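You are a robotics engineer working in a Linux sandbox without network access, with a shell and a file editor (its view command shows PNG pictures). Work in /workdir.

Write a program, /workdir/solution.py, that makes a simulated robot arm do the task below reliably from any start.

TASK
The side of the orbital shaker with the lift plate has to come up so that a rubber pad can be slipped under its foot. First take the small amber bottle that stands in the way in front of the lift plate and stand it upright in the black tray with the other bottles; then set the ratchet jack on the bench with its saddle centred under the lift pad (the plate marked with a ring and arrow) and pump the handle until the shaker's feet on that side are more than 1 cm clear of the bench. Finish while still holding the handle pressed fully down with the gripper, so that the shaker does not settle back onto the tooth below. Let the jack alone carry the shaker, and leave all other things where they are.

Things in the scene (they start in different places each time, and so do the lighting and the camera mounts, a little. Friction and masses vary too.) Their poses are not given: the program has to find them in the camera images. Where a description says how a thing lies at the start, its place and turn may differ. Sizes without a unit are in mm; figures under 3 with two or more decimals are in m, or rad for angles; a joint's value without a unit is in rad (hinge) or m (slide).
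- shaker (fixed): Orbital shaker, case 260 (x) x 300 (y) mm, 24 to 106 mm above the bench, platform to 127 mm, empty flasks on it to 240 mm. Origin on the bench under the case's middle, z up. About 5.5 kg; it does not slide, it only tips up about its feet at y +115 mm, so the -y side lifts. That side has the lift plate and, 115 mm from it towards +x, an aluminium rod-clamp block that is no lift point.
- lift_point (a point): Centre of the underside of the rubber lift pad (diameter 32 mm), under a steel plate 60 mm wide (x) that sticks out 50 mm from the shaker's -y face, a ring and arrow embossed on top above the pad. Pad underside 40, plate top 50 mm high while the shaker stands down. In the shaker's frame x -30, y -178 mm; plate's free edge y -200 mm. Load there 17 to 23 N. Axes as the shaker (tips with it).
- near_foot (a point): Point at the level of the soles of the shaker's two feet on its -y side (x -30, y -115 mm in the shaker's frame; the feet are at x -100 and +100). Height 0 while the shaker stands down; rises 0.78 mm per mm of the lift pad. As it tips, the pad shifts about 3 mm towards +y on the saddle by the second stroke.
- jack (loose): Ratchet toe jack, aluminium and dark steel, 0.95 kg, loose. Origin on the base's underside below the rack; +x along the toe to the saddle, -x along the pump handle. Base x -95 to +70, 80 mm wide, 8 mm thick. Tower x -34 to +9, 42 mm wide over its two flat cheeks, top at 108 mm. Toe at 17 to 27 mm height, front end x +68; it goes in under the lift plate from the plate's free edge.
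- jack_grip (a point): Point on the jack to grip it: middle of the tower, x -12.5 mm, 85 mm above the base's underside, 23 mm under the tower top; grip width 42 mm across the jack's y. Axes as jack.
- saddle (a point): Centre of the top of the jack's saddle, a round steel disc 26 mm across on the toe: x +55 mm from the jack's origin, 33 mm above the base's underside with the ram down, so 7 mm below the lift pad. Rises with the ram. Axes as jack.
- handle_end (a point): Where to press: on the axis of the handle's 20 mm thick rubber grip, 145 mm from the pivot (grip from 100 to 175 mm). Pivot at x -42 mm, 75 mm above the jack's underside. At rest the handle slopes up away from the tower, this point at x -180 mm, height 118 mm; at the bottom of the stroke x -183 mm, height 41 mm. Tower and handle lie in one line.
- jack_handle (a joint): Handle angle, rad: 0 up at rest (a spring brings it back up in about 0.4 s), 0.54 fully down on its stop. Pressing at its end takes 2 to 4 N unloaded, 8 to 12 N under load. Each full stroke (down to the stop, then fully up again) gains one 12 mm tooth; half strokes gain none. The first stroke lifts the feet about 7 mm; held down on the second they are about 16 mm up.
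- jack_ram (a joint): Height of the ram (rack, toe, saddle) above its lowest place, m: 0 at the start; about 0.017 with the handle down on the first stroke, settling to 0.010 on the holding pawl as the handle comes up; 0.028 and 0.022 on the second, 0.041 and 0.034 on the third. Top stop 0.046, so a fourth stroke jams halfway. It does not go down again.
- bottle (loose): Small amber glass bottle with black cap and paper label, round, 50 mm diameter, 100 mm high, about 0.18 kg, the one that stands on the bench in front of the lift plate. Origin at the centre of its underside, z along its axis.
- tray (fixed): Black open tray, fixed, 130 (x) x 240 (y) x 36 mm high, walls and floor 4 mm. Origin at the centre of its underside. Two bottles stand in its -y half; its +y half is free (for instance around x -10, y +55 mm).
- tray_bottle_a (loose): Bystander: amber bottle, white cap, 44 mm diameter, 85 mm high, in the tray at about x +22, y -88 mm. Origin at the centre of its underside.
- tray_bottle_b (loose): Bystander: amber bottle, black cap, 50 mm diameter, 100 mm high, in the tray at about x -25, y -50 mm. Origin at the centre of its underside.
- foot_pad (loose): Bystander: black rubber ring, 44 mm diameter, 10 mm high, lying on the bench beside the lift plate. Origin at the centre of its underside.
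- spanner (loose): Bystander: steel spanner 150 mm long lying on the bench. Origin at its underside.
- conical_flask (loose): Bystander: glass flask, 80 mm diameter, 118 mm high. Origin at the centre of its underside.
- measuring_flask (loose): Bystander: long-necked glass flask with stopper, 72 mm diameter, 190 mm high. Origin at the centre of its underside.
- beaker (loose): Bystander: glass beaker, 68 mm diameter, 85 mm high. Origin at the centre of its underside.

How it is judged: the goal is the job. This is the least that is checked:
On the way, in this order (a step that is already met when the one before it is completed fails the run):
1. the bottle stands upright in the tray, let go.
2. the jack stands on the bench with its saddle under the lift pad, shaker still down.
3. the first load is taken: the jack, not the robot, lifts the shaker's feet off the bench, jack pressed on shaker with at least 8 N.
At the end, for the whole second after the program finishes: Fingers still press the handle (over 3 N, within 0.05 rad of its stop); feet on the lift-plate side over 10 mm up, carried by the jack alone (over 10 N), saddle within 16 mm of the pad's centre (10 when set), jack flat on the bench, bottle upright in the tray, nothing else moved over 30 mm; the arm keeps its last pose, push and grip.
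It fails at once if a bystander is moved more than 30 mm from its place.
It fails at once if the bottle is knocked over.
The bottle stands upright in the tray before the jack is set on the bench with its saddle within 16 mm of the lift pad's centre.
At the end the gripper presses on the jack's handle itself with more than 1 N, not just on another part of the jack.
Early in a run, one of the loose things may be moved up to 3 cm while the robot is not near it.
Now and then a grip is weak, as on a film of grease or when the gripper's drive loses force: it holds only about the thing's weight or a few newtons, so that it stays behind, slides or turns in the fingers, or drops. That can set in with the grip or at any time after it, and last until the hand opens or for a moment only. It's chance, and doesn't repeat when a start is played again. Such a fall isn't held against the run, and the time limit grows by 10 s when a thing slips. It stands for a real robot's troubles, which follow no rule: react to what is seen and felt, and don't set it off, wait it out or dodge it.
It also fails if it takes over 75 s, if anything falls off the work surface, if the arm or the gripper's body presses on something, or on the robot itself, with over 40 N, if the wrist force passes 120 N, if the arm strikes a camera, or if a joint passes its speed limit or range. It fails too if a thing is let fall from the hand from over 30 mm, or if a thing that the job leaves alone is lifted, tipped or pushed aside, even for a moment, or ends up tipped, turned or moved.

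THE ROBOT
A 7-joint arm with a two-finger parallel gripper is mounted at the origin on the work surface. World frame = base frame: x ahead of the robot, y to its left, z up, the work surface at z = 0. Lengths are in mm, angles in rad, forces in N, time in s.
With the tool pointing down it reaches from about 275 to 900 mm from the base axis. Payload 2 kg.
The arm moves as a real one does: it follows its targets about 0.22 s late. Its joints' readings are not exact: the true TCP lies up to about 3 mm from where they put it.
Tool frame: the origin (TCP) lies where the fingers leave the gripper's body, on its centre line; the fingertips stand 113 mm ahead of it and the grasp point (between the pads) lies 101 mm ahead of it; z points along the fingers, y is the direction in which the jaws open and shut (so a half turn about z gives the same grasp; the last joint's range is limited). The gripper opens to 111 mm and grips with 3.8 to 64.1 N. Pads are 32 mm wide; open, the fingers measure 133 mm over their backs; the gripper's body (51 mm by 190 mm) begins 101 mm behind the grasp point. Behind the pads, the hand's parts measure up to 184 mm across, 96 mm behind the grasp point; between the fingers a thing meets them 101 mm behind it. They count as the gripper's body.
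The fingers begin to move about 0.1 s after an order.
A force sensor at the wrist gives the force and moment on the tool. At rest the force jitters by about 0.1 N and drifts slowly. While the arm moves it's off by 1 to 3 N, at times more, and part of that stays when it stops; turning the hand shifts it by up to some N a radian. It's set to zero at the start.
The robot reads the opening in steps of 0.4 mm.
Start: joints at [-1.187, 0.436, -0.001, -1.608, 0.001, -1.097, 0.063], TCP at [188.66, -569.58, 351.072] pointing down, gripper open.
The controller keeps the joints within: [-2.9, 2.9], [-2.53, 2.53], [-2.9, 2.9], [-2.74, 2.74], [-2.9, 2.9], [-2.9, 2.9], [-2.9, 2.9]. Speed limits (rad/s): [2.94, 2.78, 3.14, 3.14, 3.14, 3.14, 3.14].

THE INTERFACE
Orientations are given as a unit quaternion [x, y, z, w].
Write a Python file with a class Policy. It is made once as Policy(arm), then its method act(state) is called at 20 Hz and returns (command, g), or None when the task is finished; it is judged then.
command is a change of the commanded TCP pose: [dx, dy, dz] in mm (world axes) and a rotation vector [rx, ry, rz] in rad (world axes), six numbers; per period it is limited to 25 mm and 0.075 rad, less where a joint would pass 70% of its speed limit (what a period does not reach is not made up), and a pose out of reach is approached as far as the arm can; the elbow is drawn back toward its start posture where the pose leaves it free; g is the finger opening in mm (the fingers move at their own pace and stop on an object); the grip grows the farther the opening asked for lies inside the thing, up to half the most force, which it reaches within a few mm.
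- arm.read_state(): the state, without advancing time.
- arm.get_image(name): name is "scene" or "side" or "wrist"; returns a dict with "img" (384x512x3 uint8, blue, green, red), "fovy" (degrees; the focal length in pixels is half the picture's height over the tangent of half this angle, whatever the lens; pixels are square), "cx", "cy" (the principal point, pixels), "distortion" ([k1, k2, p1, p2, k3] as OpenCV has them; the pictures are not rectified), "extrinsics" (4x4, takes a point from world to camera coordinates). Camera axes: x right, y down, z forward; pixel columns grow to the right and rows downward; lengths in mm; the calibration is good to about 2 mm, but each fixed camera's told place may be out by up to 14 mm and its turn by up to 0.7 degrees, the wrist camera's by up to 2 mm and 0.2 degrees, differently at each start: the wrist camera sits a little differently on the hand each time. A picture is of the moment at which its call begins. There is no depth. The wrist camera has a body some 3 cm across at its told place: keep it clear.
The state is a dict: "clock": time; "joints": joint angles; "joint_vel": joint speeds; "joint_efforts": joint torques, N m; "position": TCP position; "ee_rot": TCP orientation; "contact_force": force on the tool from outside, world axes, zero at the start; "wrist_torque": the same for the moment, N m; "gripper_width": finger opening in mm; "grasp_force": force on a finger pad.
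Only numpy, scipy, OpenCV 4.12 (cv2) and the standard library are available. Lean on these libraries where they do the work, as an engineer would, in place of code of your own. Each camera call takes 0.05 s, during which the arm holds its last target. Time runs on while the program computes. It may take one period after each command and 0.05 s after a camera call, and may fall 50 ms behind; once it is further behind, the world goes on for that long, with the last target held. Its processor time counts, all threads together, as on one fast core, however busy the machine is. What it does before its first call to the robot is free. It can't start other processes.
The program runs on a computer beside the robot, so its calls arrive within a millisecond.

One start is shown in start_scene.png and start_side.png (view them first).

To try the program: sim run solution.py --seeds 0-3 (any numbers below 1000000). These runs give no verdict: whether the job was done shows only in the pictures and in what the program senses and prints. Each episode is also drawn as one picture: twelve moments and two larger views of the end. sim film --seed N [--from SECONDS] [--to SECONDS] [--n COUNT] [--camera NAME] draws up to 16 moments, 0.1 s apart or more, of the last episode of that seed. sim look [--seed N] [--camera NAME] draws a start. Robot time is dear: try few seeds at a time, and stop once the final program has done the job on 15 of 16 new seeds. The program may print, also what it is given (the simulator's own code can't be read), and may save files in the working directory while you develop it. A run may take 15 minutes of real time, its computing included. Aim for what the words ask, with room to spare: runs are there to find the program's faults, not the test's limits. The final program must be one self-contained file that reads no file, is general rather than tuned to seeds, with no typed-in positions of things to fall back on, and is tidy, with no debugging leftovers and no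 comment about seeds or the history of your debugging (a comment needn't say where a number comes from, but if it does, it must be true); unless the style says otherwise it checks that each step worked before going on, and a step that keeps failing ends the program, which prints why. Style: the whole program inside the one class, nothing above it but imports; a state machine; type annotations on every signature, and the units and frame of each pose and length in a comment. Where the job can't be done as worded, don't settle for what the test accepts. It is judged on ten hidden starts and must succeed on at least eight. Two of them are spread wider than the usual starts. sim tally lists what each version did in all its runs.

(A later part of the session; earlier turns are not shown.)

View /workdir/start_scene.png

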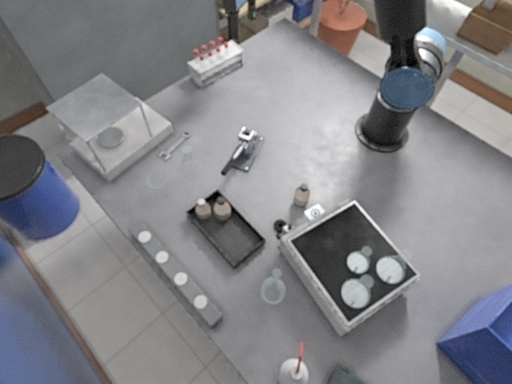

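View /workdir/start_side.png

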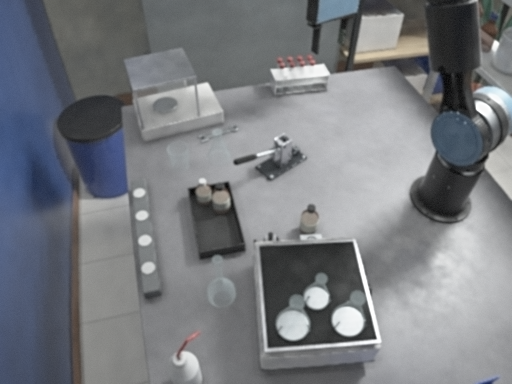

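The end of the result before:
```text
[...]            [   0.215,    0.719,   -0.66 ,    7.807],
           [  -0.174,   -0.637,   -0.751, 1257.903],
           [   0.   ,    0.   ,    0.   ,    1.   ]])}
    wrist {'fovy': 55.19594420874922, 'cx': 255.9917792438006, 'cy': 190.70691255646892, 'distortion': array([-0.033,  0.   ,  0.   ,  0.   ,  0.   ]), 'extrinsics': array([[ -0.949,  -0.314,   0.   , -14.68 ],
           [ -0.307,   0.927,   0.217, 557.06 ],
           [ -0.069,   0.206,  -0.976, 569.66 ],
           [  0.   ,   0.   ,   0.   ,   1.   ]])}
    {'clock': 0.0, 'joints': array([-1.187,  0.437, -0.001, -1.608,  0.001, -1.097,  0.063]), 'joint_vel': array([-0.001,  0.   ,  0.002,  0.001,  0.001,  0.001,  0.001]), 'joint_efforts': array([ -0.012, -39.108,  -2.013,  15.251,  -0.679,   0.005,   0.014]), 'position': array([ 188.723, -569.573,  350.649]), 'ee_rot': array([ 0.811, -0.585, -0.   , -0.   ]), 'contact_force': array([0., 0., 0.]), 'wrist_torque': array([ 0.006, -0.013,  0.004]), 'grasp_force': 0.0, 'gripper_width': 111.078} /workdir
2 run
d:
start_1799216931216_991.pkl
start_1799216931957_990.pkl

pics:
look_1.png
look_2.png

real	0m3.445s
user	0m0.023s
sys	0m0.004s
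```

```bash
cd /workdir; rm d/*; cat > probe0.py <<'E'
import numpy as np, pickle, os, time
class Policy:
    def __init__(s, arm):
        s.arm=arm
    def act(s, st):
        d={n:s.arm.get_image(n) for n in ("scene","side","wrist")}
        d['st']=st
        f='d/tmp_%d_%d.pkl'%(time.time()*1000,os.getpid())
        pickle.dump(d,open(f,'wb'))
        print("FILE",f)
        return None
E
cat > ren.py <<'E'
import sys,re,os
seed=None
for l in sys.stdin:
    print(l,end='')
    m=re.match(r'seed (\d+)',l)
    if m: seed=m.group(1)
    m=re.search(r'FILE (\S+)',l)
    if m: os.rename(m.group(1),'d/%s_%s.pkl'%(sys.argv[1],seed))
E
sim run probe0.py --seeds 0-11 | python3 ren.py start | tail -3; python3 - <<'E'
import pickle,cv2,numpy as np
for cam in('scene','side'):
    ims=[pickle.load(open(f'/workdir/d/start_{i}.pkl','rb'))[cam]['img'] for i in range(12)]
    cv2.imwrite(f'/workdir/pics/m_{cam}.png',np.vstack([np.hstack(ims[r*4:r*4+4]) for r in range(3)]))
E
```

View /workdir/pics/m_scene.png

View /workdir/pics/m_side.png

```text
  printed:
    FILE d/tmp_1799216957831_2049.pkl
12 run
```

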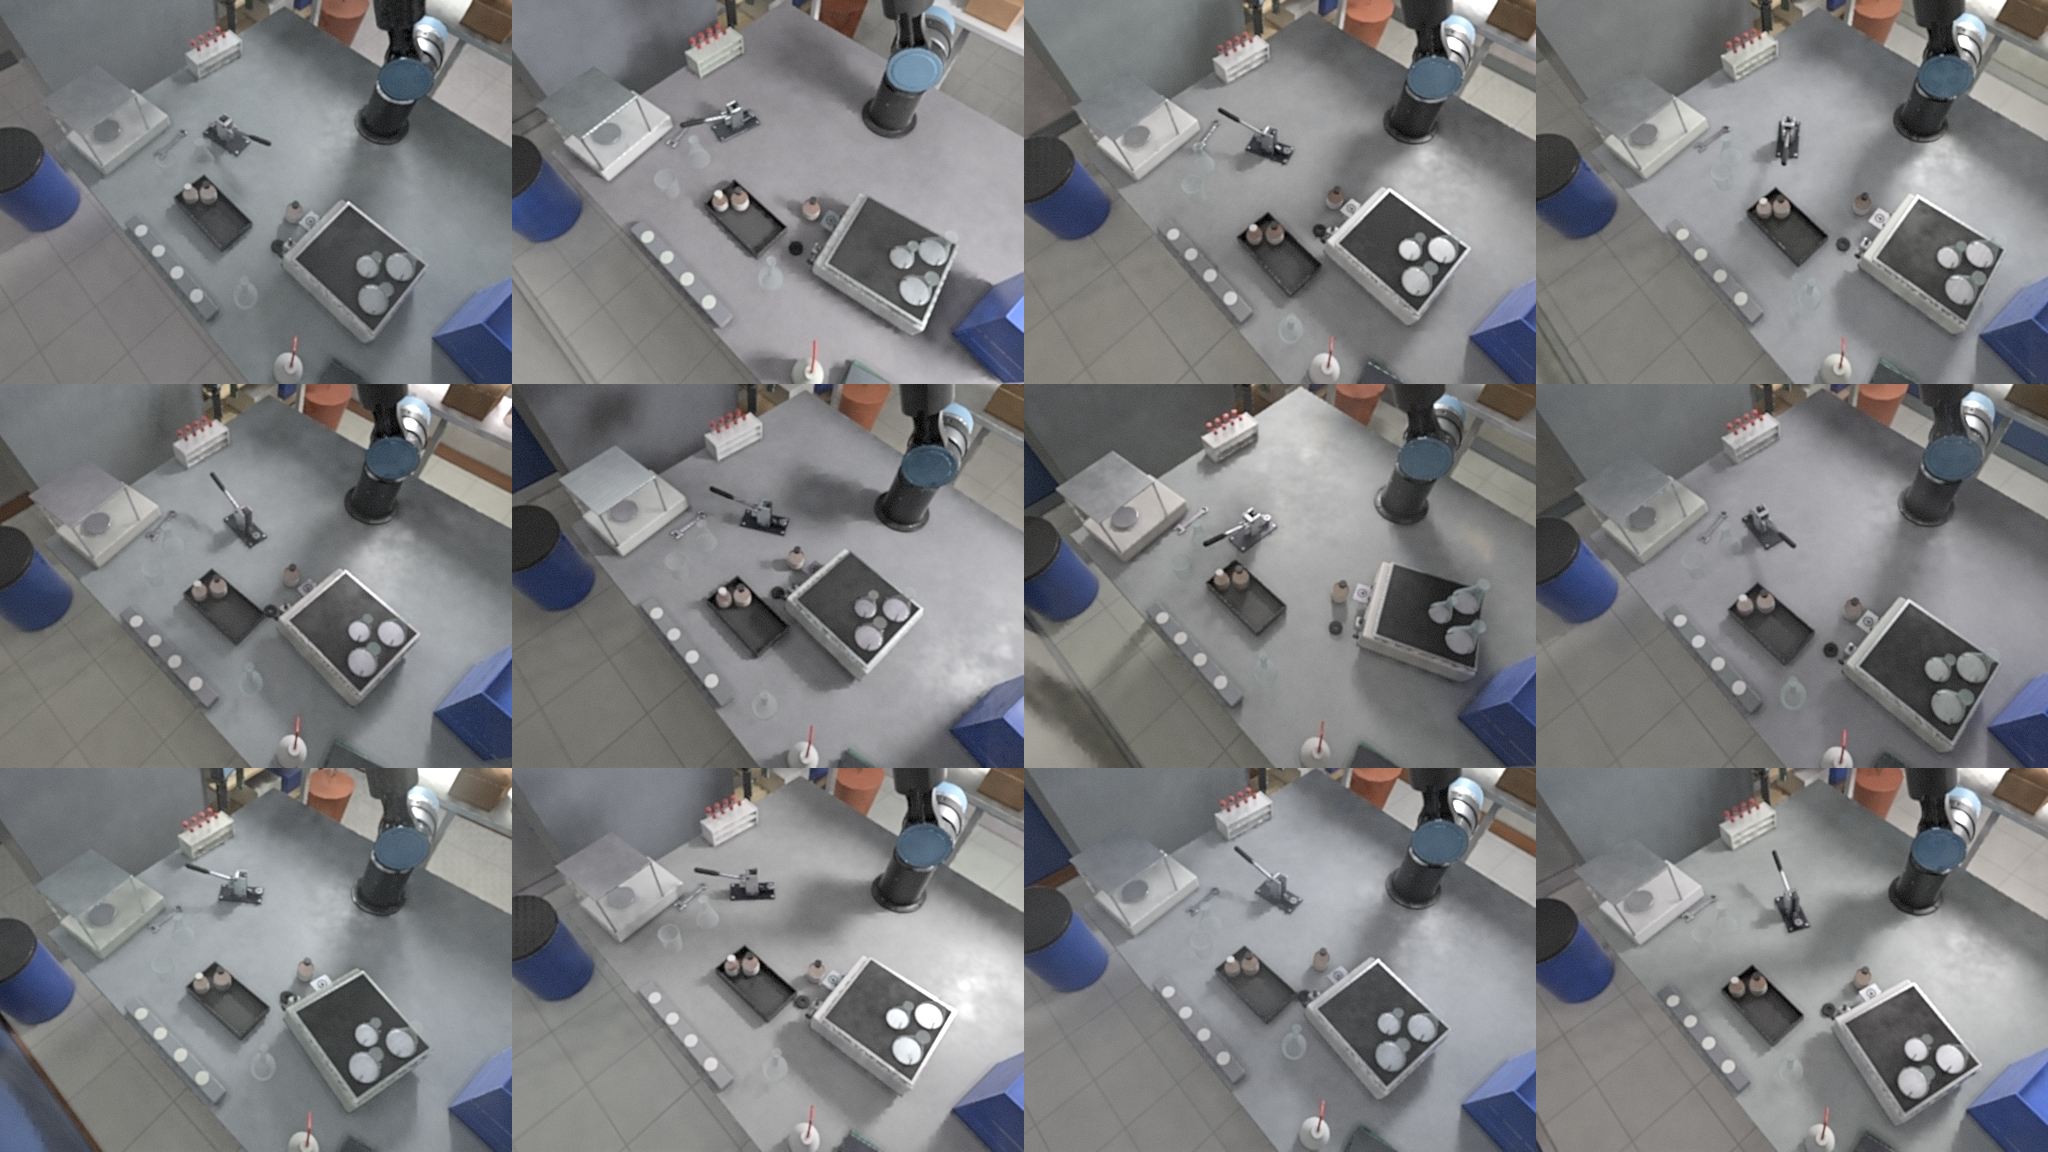

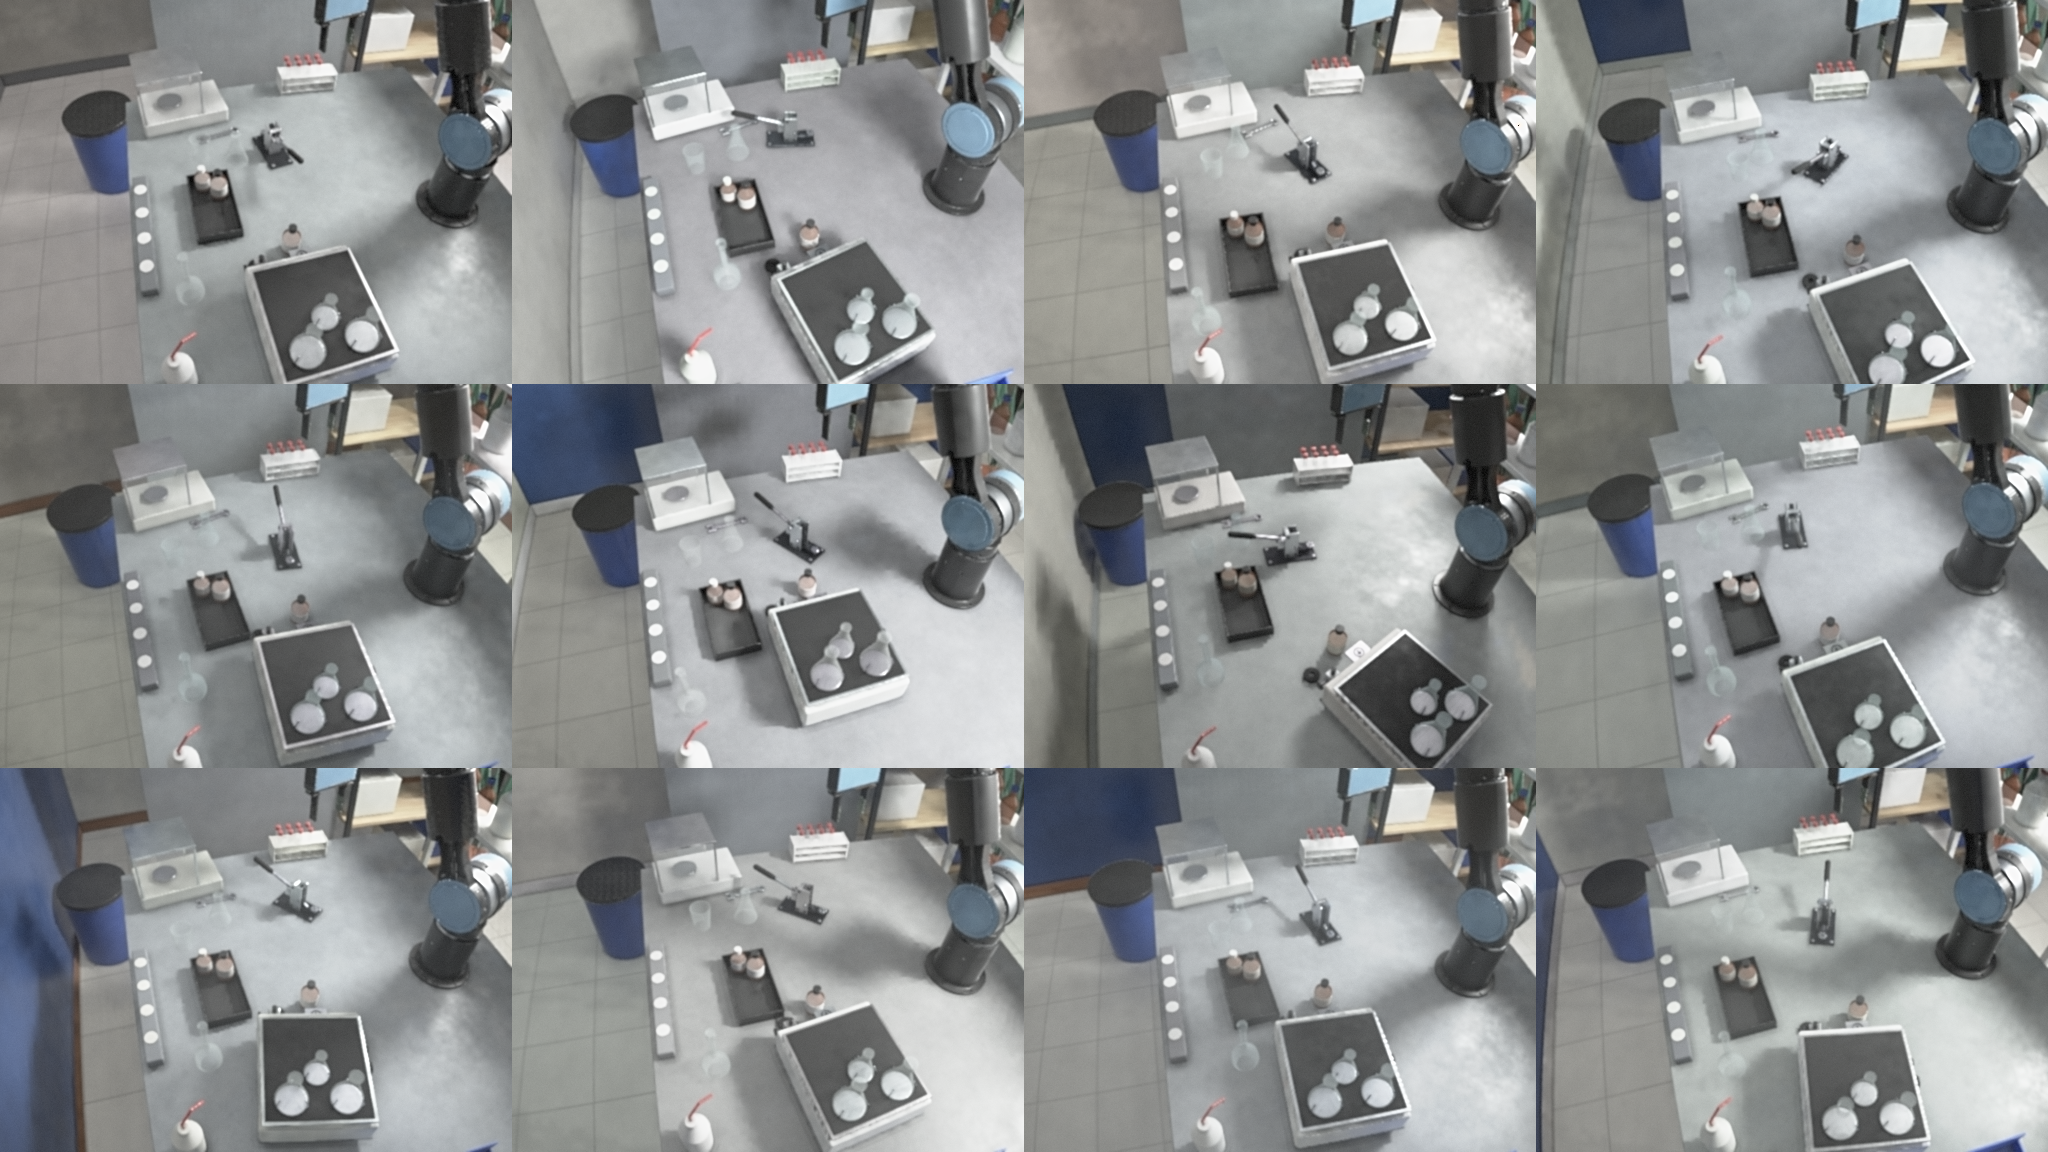

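```bash
cd /workdir; cat > util.py <<'E'
import pickle,cv2,numpy as np
def K(c):
    f=192/np.tan(np.radians(c['fovy'])/2)
    return np.array([[f,0,c['cx']],[0,f,c['cy']],[0,0,1]])
def proj(c,P):
    P=np.asarray(P,float);sh=P.shape[:-1]
    E=c['extrinsics'];p=P.reshape(-1,3)@E[:3,:3].T+E[:3,3]
    x=p[:,:2]/p[:,2:];r2=(x**2).sum(1,keepdims=True)
    x=x*(1+c['distortion'][0]*r2)
    k=K(c);return (x*k[0,0]+k[:2,2]).reshape(*sh,2)
def top(c,z,x0,x1,y0,y1,s):
    X,Y=np.meshgrid(np.arange(x0,x1,s),np.arange(y1,y0,-s))
    uv=proj(c,np.stack([X,Y,np.full_like(X,z)],-1)).astype(np.float32)
    return cv2.remap(c['img'],uv[...,0],uv[...,1],cv2.INTER_CUBIC)
def load(n): return pickle.load(open(f'/workdir/d/{n}.pkl','rb'))
def tile(ims,n):
    ims=list(ims)
    while len(ims)%n: ims.append(np.zeros_like(ims[0]))
    return np.vstack([np.hstack(ims[i:i+n]) for i in range(0,len(ims),n)])
E
python3 - <<'E'
from util import *
from scipy.spatial.transform import Rotation as R
np.set_printoptions(precision=3,suppress=True)
ims=[]
for i in (0,1,5,6):
  d=load(f'start_{i}')
  for cam in('scene','side'):
    im=top(d[cam],10,100,1050,-650,650,2.0)
    for x in range(100,1050,100): cv2.line(im,((x-100)//2,0),((x-100)//2,650),(0,255,255) if x==500 else (0,120,0),1)
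    for y in range(-600,650,100): cv2.line(im,(0,(650-y)//2),(500,(650-y)//2),(0,255,255) if y==0 else (0,120,0),1)
    ims.append(im)
    print(cam,np.linalg.inv(d[cam]['extrinsics'])[:3,3])
cv2.imwrite('pics/t.png',tile(ims,4))
st=d['st'];T=np.eye(4);T[:3,:3]=R.from_quat(st['ee_rot']).as_matrix();T[:3,3]=st['position']
print(T);print(np.linalg.inv(d['wrist']['extrinsics']@T))
E
```

View /workdir/pics/t.png

```text
scene [ 958.159  299.841 1071.286]
side [780.897 620.471 941.225]
scene [ 964.414  280.764 1025.249]
side [780.687 633.968 956.604]
scene [ 968.309  292.694 1053.831]
side [759.311 629.873 966.488]
scene [ 961.705  300.78  1062.69 ]
side [777.767 628.541 960.787]
[[   0.314   -0.949   -0.     188.721]
 [  -0.949   -0.314    0.001 -569.575]
 [  -0.001   -0.      -1.     350.651]
 [   0.       0.       0.       1.   ]]
[[ -0.     -0.976  -0.217  67.522]
 [  1.     -0.      0.     14.861]
 [ -0.     -0.217   0.976 -84.282]
 [  0.      0.      0.      1.   ]]
```

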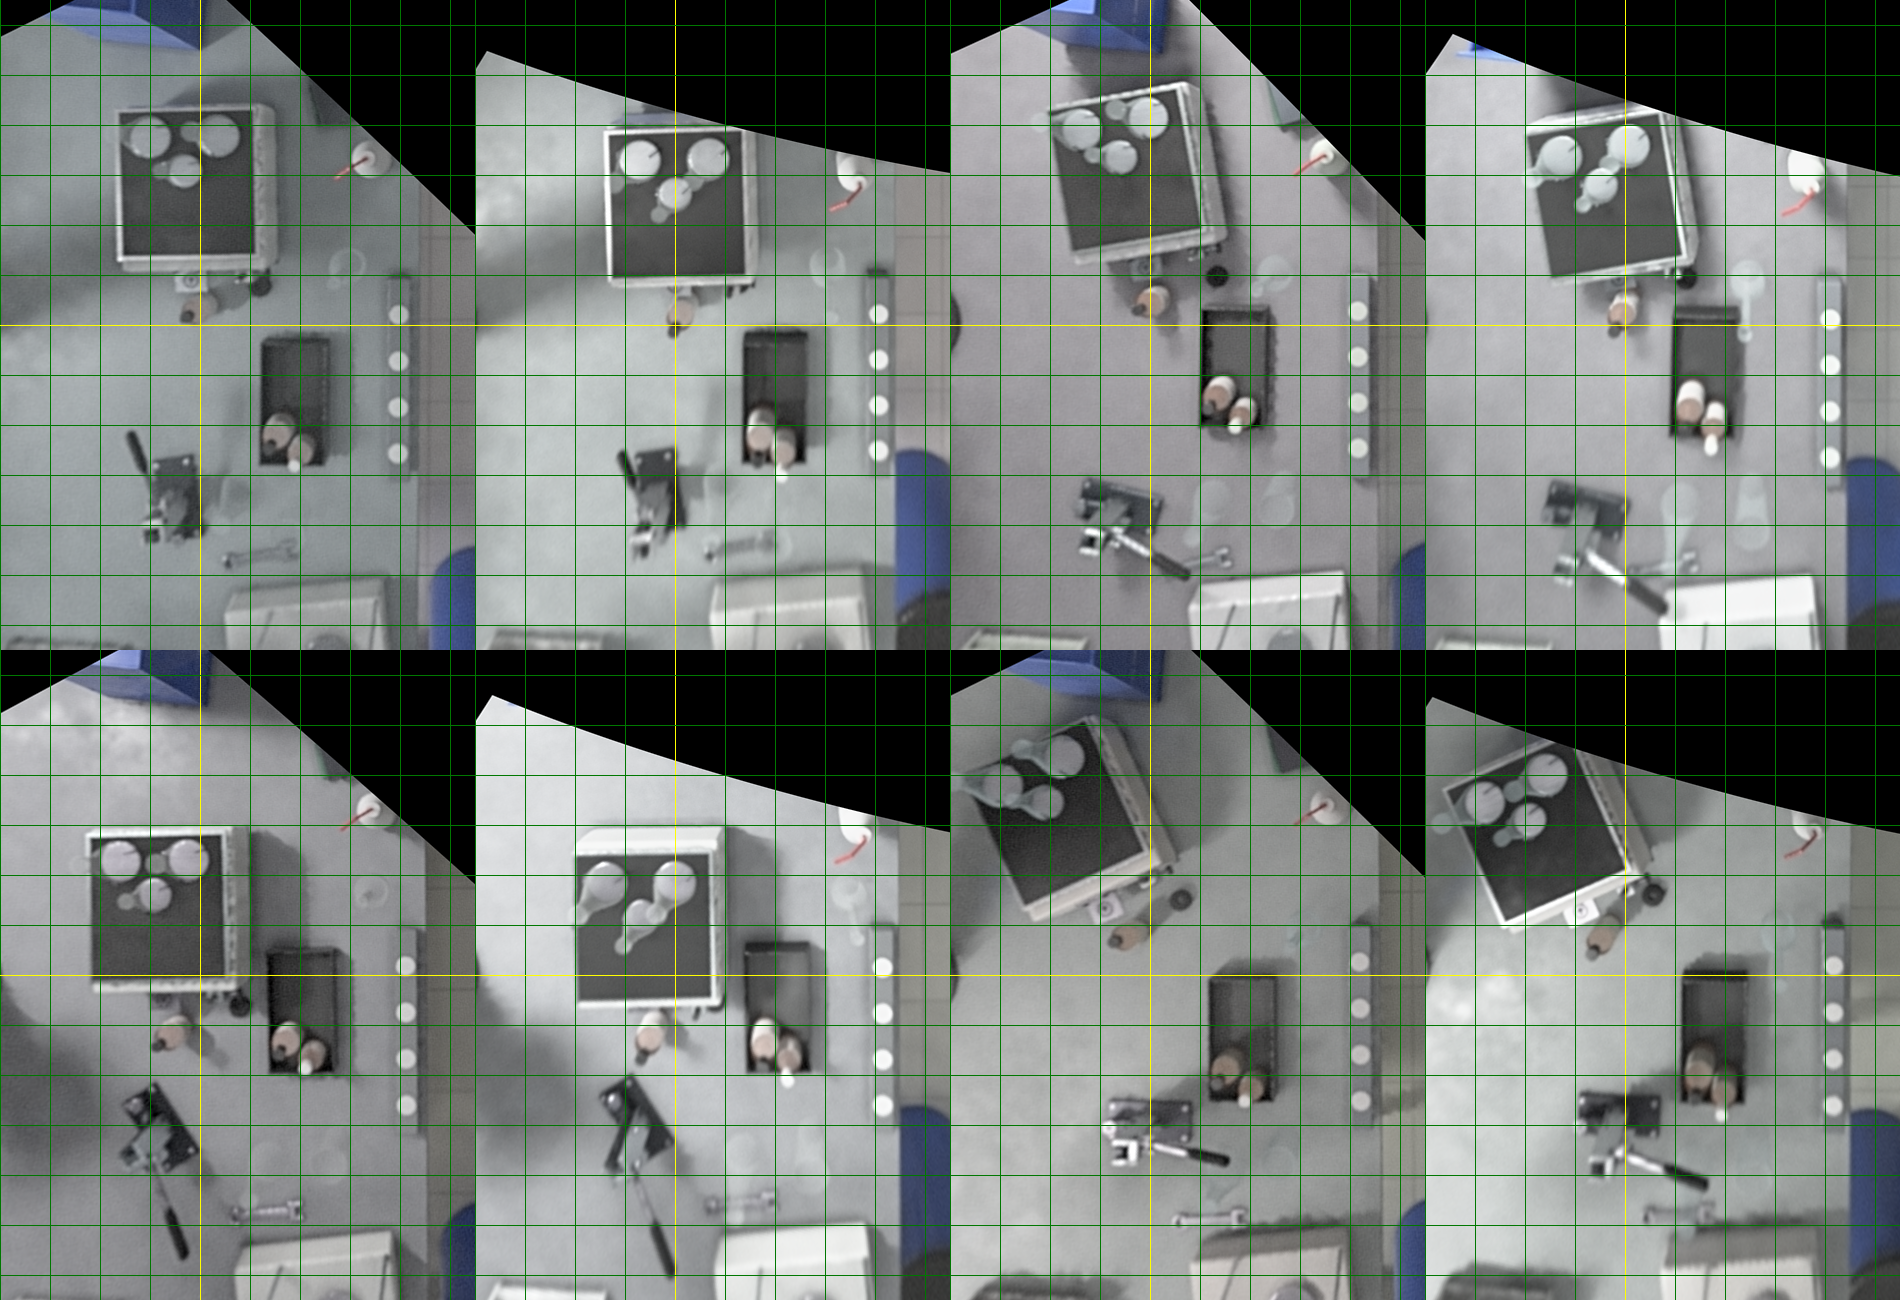

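```bash
cd /workdir; cat > probe1.py <<'E'
import numpy as np, pickle, os, time
from scipy.spatial.transform import Rotation as R
class Policy:
    def __init__(s, arm):
        s.arm=arm; s.g=None; s.log=[]; s.pics=[]
    def act(s, st):
        s.st=st; s.log.append(st)
        if s.g is None:
            s.p=np.array(st['position']); s.yaw=np.arctan2(*R.from_quat(st['ee_rot']).as_matrix()[1::-1,0]); s.g=s.run()
        return next(s.g,None)
    def move(s,p,yaw):
        d=np.array(p)-s.p; a=yaw-s.yaw
        n=int(max(np.linalg.norm(d)/20,abs(a)/0.07)*1.5)+3
        u=np.linspace(0,1,n+1);u=np.diff(3*u**2-2*u**3)
        for k in u: yield np.r_[d*k,0,0,a*k],111
        s.p=np.array(p,float);s.yaw=yaw
        for k in range(10): yield np.zeros(6),111
        print(round(s.st['clock'],2),p,yaw,s.st['position'].round(1),s.st['joints'].round(2),s.st['contact_force'].round(1))
        s.pics.append((s.arm.get_image('wrist'),s.st))
    def run(s):
        for p,y in [((450,-350,330),-1.25),((450,-350,260),0),((680,-130,330),0),((490,20,330),1.57),((490,30,240),1.57)]:
            yield from s.move(p,y)
        f='d/tmp_%d_%d.pkl'%(time.time()*1000,os.getpid())
        pickle.dump((s.pics,s.log),open(f,'wb'));print("FILE",f)
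E
sim run probe1.py --seeds 0-1 | python3 ren.py p1; python3 - <<'E'
from util import *
for i in (0,1):
    cv2.imwrite(f'pics/t{i}.png',tile([cv2.resize(c['img'],None,fx=1.3,fy=1.3,interpolation=cv2.INTER_CUBIC) for c,_ in load(f'p1_{i}')[0]],3))
E
```

View /workdir/pics/t0.png

View /workdir/pics/t1.png

```text
seed 0: ran (10.5 s)
  peaks (forces smoothed over 0.04 s; joint_speed as a share of its limit): {'wrist_N': 1.37, 'joint_speed': 0.36}
  printed:
    1.9 (450, -350, 330) -1.25 [ 448.8 -351.3  330.6] [-0.63  0.4   0.05 -1.72 -0.02 -1.02  0.68] [ 0.2  0.2 -0.1]
    3.9 (450, -350, 260) 0 [ 449.7 -349.8  260.4] [-0.74  0.45  0.19 -1.83 -0.11 -0.87 -0.49] [-3.6 -2.  -0.4]
    5.8 (680, -130, 330) 0 [ 679.2 -131.5  330.8] [-0.25  0.58  0.19 -1.41 -0.11 -1.16 -0.05] [-3.7 -1.7 -0.1]
    8.15 (490, 20, 330) 1.57 [489.6  19.7 330.5] [-0.09  0.23  0.25 -1.96 -0.07 -0.96 -1.37] [-2.5 -6.4  0.1]
    9.15 (490, 30, 240) 1.57 [489.9  29.6 242.2] [ 0.03  0.37  0.14 -2.04 -0.08 -0.74 -1.35] [-2.4 -6.6  0.1]
    FILE d/tmp_1799217078087_2629.pkl
seed 1: ran (10.5 s)
  peaks (forces smoothed over 0.04 s; joint_speed as a share of its limit): {'wrist_N': 1.37, 'joint_speed': 0.36}
  printed:
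    1.9 (450, -350, 330) -1.25 [ 448.8 -351.3  330.6] [-0.63  0.4   0.05 -1.72 -0.02 -1.02  0.68] [0.2 0.1 0.1]
    3.9 (450, -350, 260) 0 [ 449.7 -349.8  260.4] [-0.74  0.45  0.19 -1.83 -0.11 -0.87 -0.49] [ 0.5  2.9 -0.1]
    5.8 (680, -130, 330) 0 [ 679.2 -131.5  330.8] [-0.25  0.58  0.19 -1.41 -0.11 -1.16 -0.05] [0.8 2.7 0. ]
    8.15 (490, 20, 330) 1.57 [489.6  19.7 330.5] [-0.09  0.23  0.25 -1.96 -0.07 -0.96 -1.37] [-2.   4.   0.2]
    9.15 (490, 30, 240) 1.57 [489.9  29.6 242.2] [ 0.03  0.37  0.14 -2.04 -0.08 -0.74 -1.35] [-2.1  4.2  0.4]
    FILE d/tmp_1799217078077_2630.pkl
seed 0 drawn, picture: /workdir/pics/film_16_0.png
seed 1 drawn, picture: /workdir/pics/film_16_1.png
2 run
```

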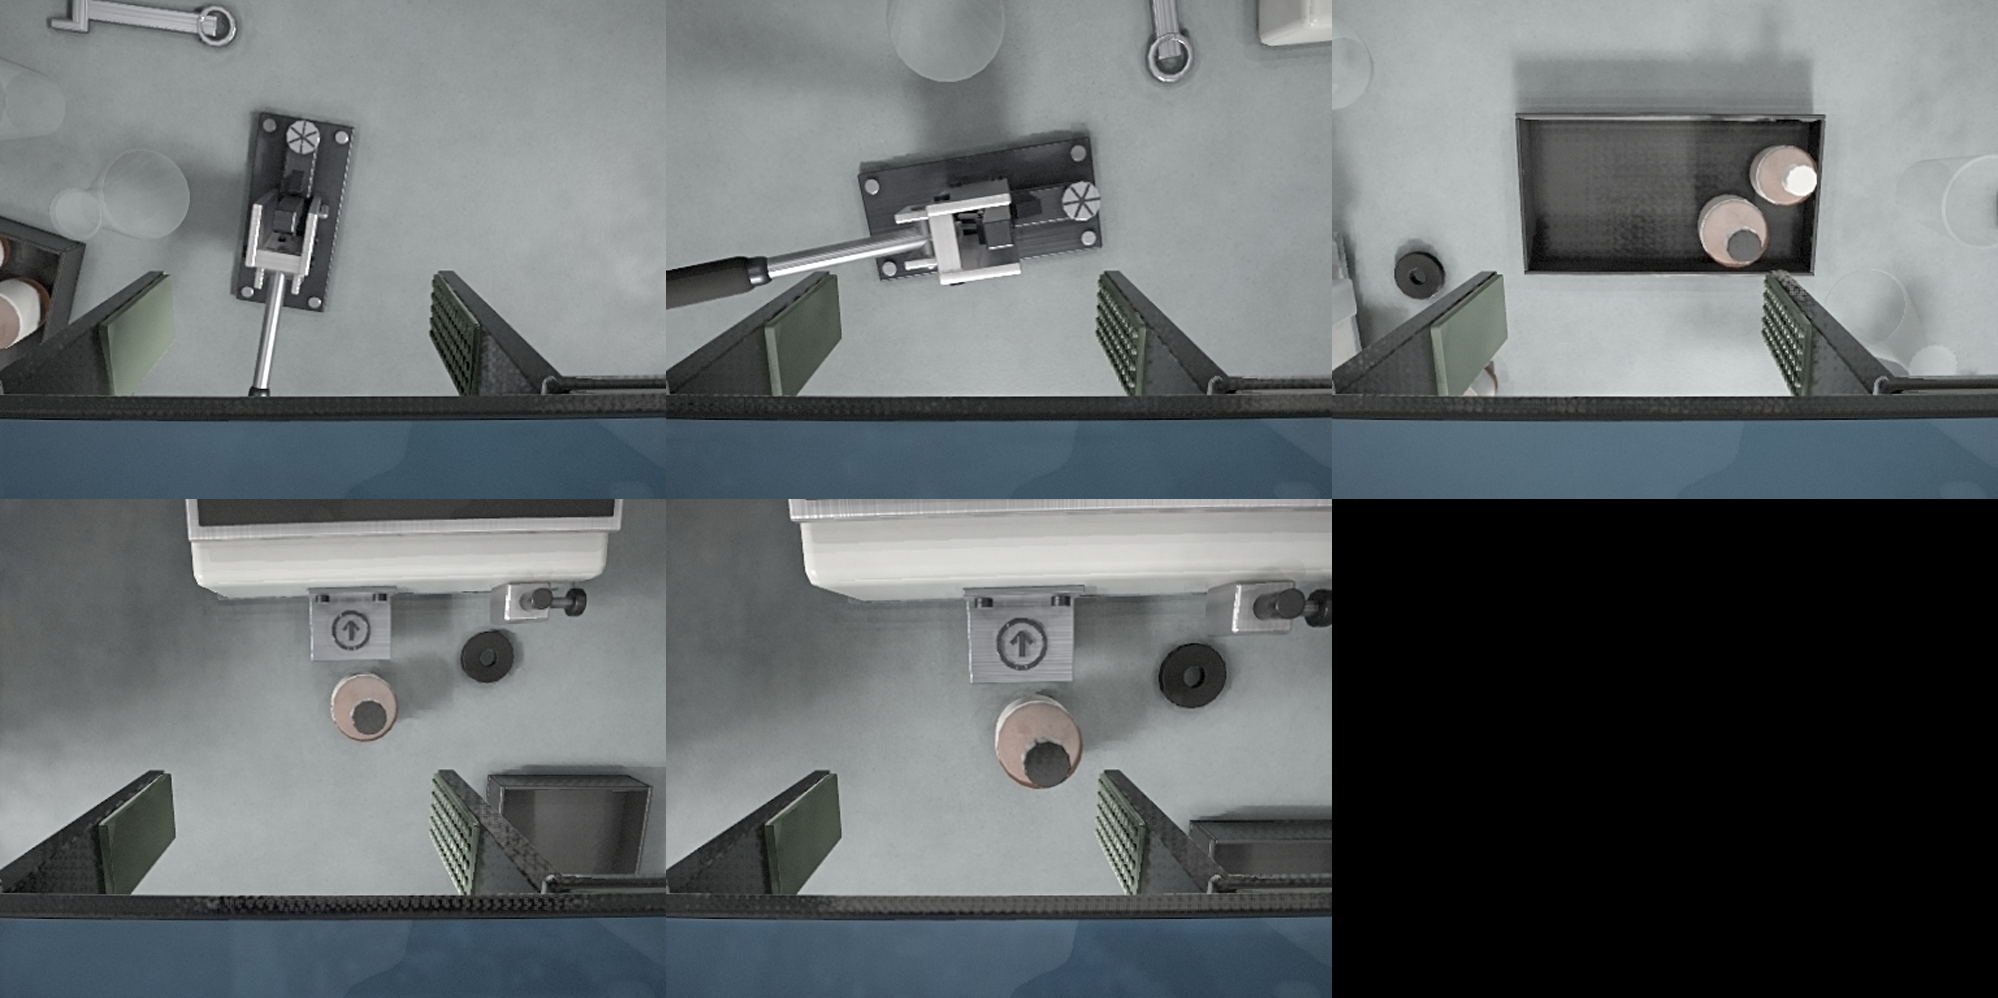

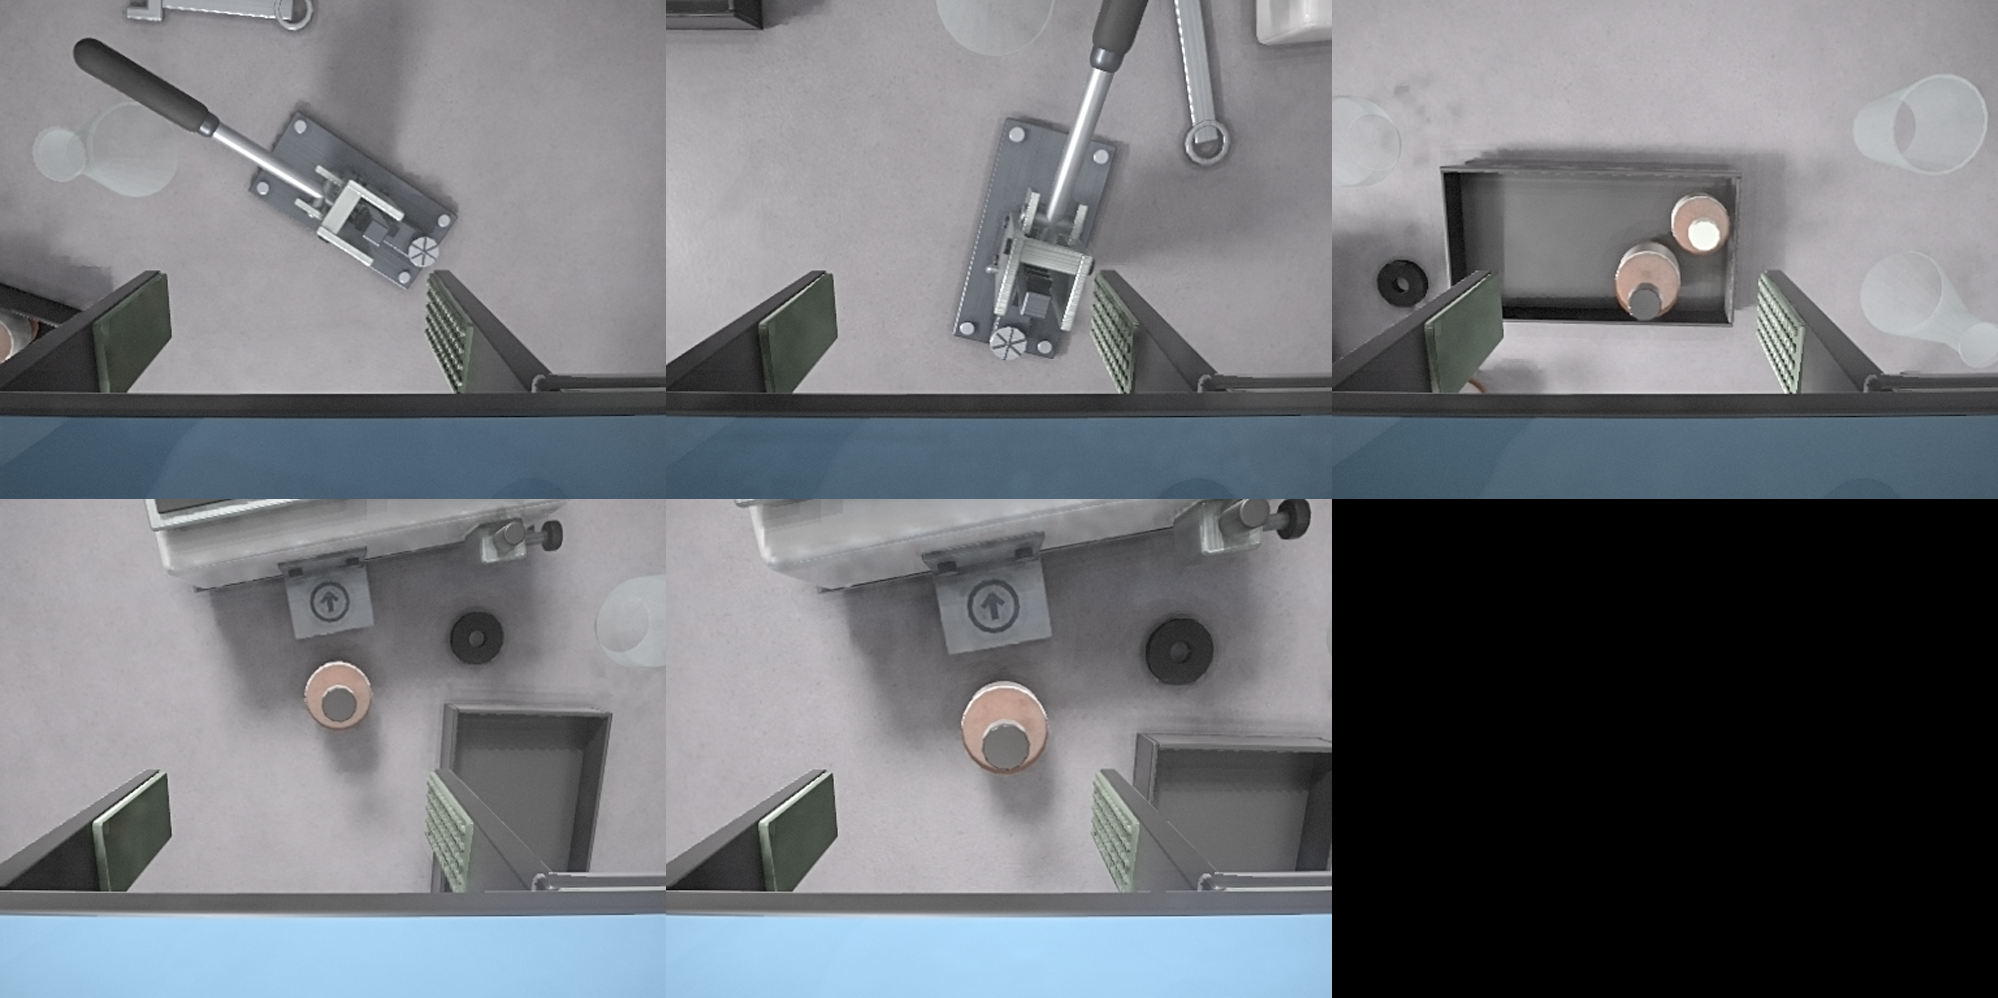

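```bash
cd /workdir; python3 - <<'E'
from util import *
P0=load('p1_0')[0];P1=load('p1_1')[0]
def g(im,s):
    for k in range(0,im.shape[0],int(10/s)):
        cv2.line(im,(k,0),(k,8),(0,255,255));cv2.line(im,(0,k),(8,k),(0,255,255))
    return im
ims=[top(P0[0][0],10,350,570,-450,-230,.35),top(P0[1][0],10,350,570,-450,-230,.35),top(P1[0][0],10,350,570,-450,-230,.35),
 top(P0[4][0],50,440,566,30,156,.2)[:629,:629],top(P1[4][0],50,440,566,30,156,.2)[:629,:629],top(P1[1][0],10,350,570,-450,-230,.35)]
print([i.shape for i in ims])
cv2.imwrite('pics/t.png',tile(ims,3))
log=load('p1_0')[1]
for s in log[:60:2]+log[-25:]: print(round(s['clock'],2),s['position'].round(1),s['contact_force'].round(1))
E
```

View /workdir/pics/t.png

```text
[(629, 629, 3), (629, 629, 3), (629, 629, 3), (629, 629, 3), (629, 629, 3), (629, 629, 3)]
0.0 [ 188.7 -569.6  350.7] [0. 0. 0.]
0.1 [ 188.7 -569.6  350.7] [-0.  -0.1  0.1]
0.2 [ 189.6 -569.1  350.6] [-1.  -0.   0.1]
0.3 [ 194.3 -565.   349.8] [-1.1 -0.4  0.4]
0.4 [ 204.4 -556.   349. ] [-1.9 -0.5  0.8]
0.5 [ 220.6 -542.7  348.3] [-0.7 -0.2  0.7]
0.6 [ 241.2 -526.1  347.1] [-1.7 -0.5  0. ]
0.7 [ 265.  -506.6  345.5] [-1.7 -0.4  0.2]
0.8 [ 291.  -485.1  343.6] [-1.2  0.2 -0.9]
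0.9 [ 318.3 -462.4  341.7] [-1.1 -1.1 -0.5]
1.0 [ 345.5 -439.5  339.6] [ 0.4  0.4 -1.1]
1.1 [ 371.7 -417.3  337.8] [ 0.3  0.1 -0.5]
1.2 [ 395.4 -396.7  336.6] [ 1.6  1.5 -0.4]
1.3 [ 415.4 -378.5  334.6] [-1.1  0.2 -0.4]
1.4 [ 431.5 -364.4  333.1] [ 0.6  2.  -0.7]
1.5 [ 442.  -355.3  332. ] [ 0.9  1.5 -0.1]
1.6 [ 447.  -351.5  331.2] [ 0.2  1.  -0.1]
1.7 [ 448.6 -350.8  330.8] [ 0.2  0.2 -0.3]
1.8 [ 448.6 -351.3  330.7] [-0.1  0.1 -0.2]
1.9 [ 448.8 -351.3  330.6] [ 0.2  0.2 -0.1]
2.05 [ 449.5 -350.7  330.5] [ 0.3  0.  -0.2]
2.15 [ 449.7 -350.3  330.3] [-0.3  0.6 -0.5]
2.25 [ 450.2 -350.5  329.4] [-0.  -0.1  0.7]
2.35 [ 450.5 -350.1  326.8] [-0.2  0.1 -0.1]
2.45 [ 450.6 -349.9  322.9] [-0.7  0.9 -0.2]
2.55 [ 450.6 -349.9  317.9] [-1.1  0.1  0. ]
2.65 [ 450.5 -350.   311.9] [-0.7  0.   0.2]
2.75 [ 450.4 -350.1  305.3] [-1.   1.1 -1.2]
2.85 [ 450.4 -350.1  298.4] [-1.6 -1.2  0.8]
2.95 [ 450.3 -350.2  291.3] [-1.7 -0.2  0.6]
7.9 [491.2  19.1 330.7] [-2.4 -6.   0.2]
7.95 [490.7  19.3 330.7] [-2.4 -6.3  0. ]
8.0 [490.1  19.4 330.6] [-2.7 -6.5 -0. ]
8.05 [489.7  19.5 330.5] [-2.5 -6.1 -0.4]
8.1 [489.5  19.6 330.5] [-2.2 -6.2  0.2]
8.15 [489.6  19.7 330.5] [-2.5 -6.4  0.1]
8.25 [489.8  19.8 330.4] [-2.3 -6.7  0.2]
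8.3 [489.9  19.9 330.2] [-2.1 -6.6  0.2]
8.35 [490.2  20.1 329.5] [-3.2 -7.2  1.2]
8.4 [491.   20.5 327.3] [-2.2 -7.   2. ]
8.45 [491.6  21.2 322.4] [-3.3 -6.7  1.9]
8.5 [491.7  22.1 314.6] [-2.4 -6.4  1.2]
8.55 [491.7  23.1 304.3] [-2.  -7.4  0.3]
8.6 [491.6  24.4 292.4] [-1.9 -7.4 -0.4]
8.65 [491.4  25.8 280. ] [-2.4 -9.3 -1.9]
8.7 [491.   27.1 268.1] [-2.4 -7.7 -0.4]
8.75 [490.4  28.3 258.2] [-1.1 -6.  -0.8]
8.8 [489.8  29.1 250.9] [-1.9 -6.1 -1.8]
8.85 [489.6  29.7 246.2] [-3.2 -6.  -1.9]
8.9 [489.8  29.9 243.8] [-2.6 -6.8 -1. ]
8.95 [490.1  29.8 242.9] [-3.3 -6.7 -0.5]
9.0 [490.4  29.7 242.7] [-2.3 -6.8  0.2]
9.05 [490.4  29.7 242.7] [-2.6 -6.8 -0. ]
9.1 [490.2  29.7 242.5] [-2.6 -6.5  0. ]
9.15 [489.9  29.6 242.2] [-2.4 -6.6  0.1]
```

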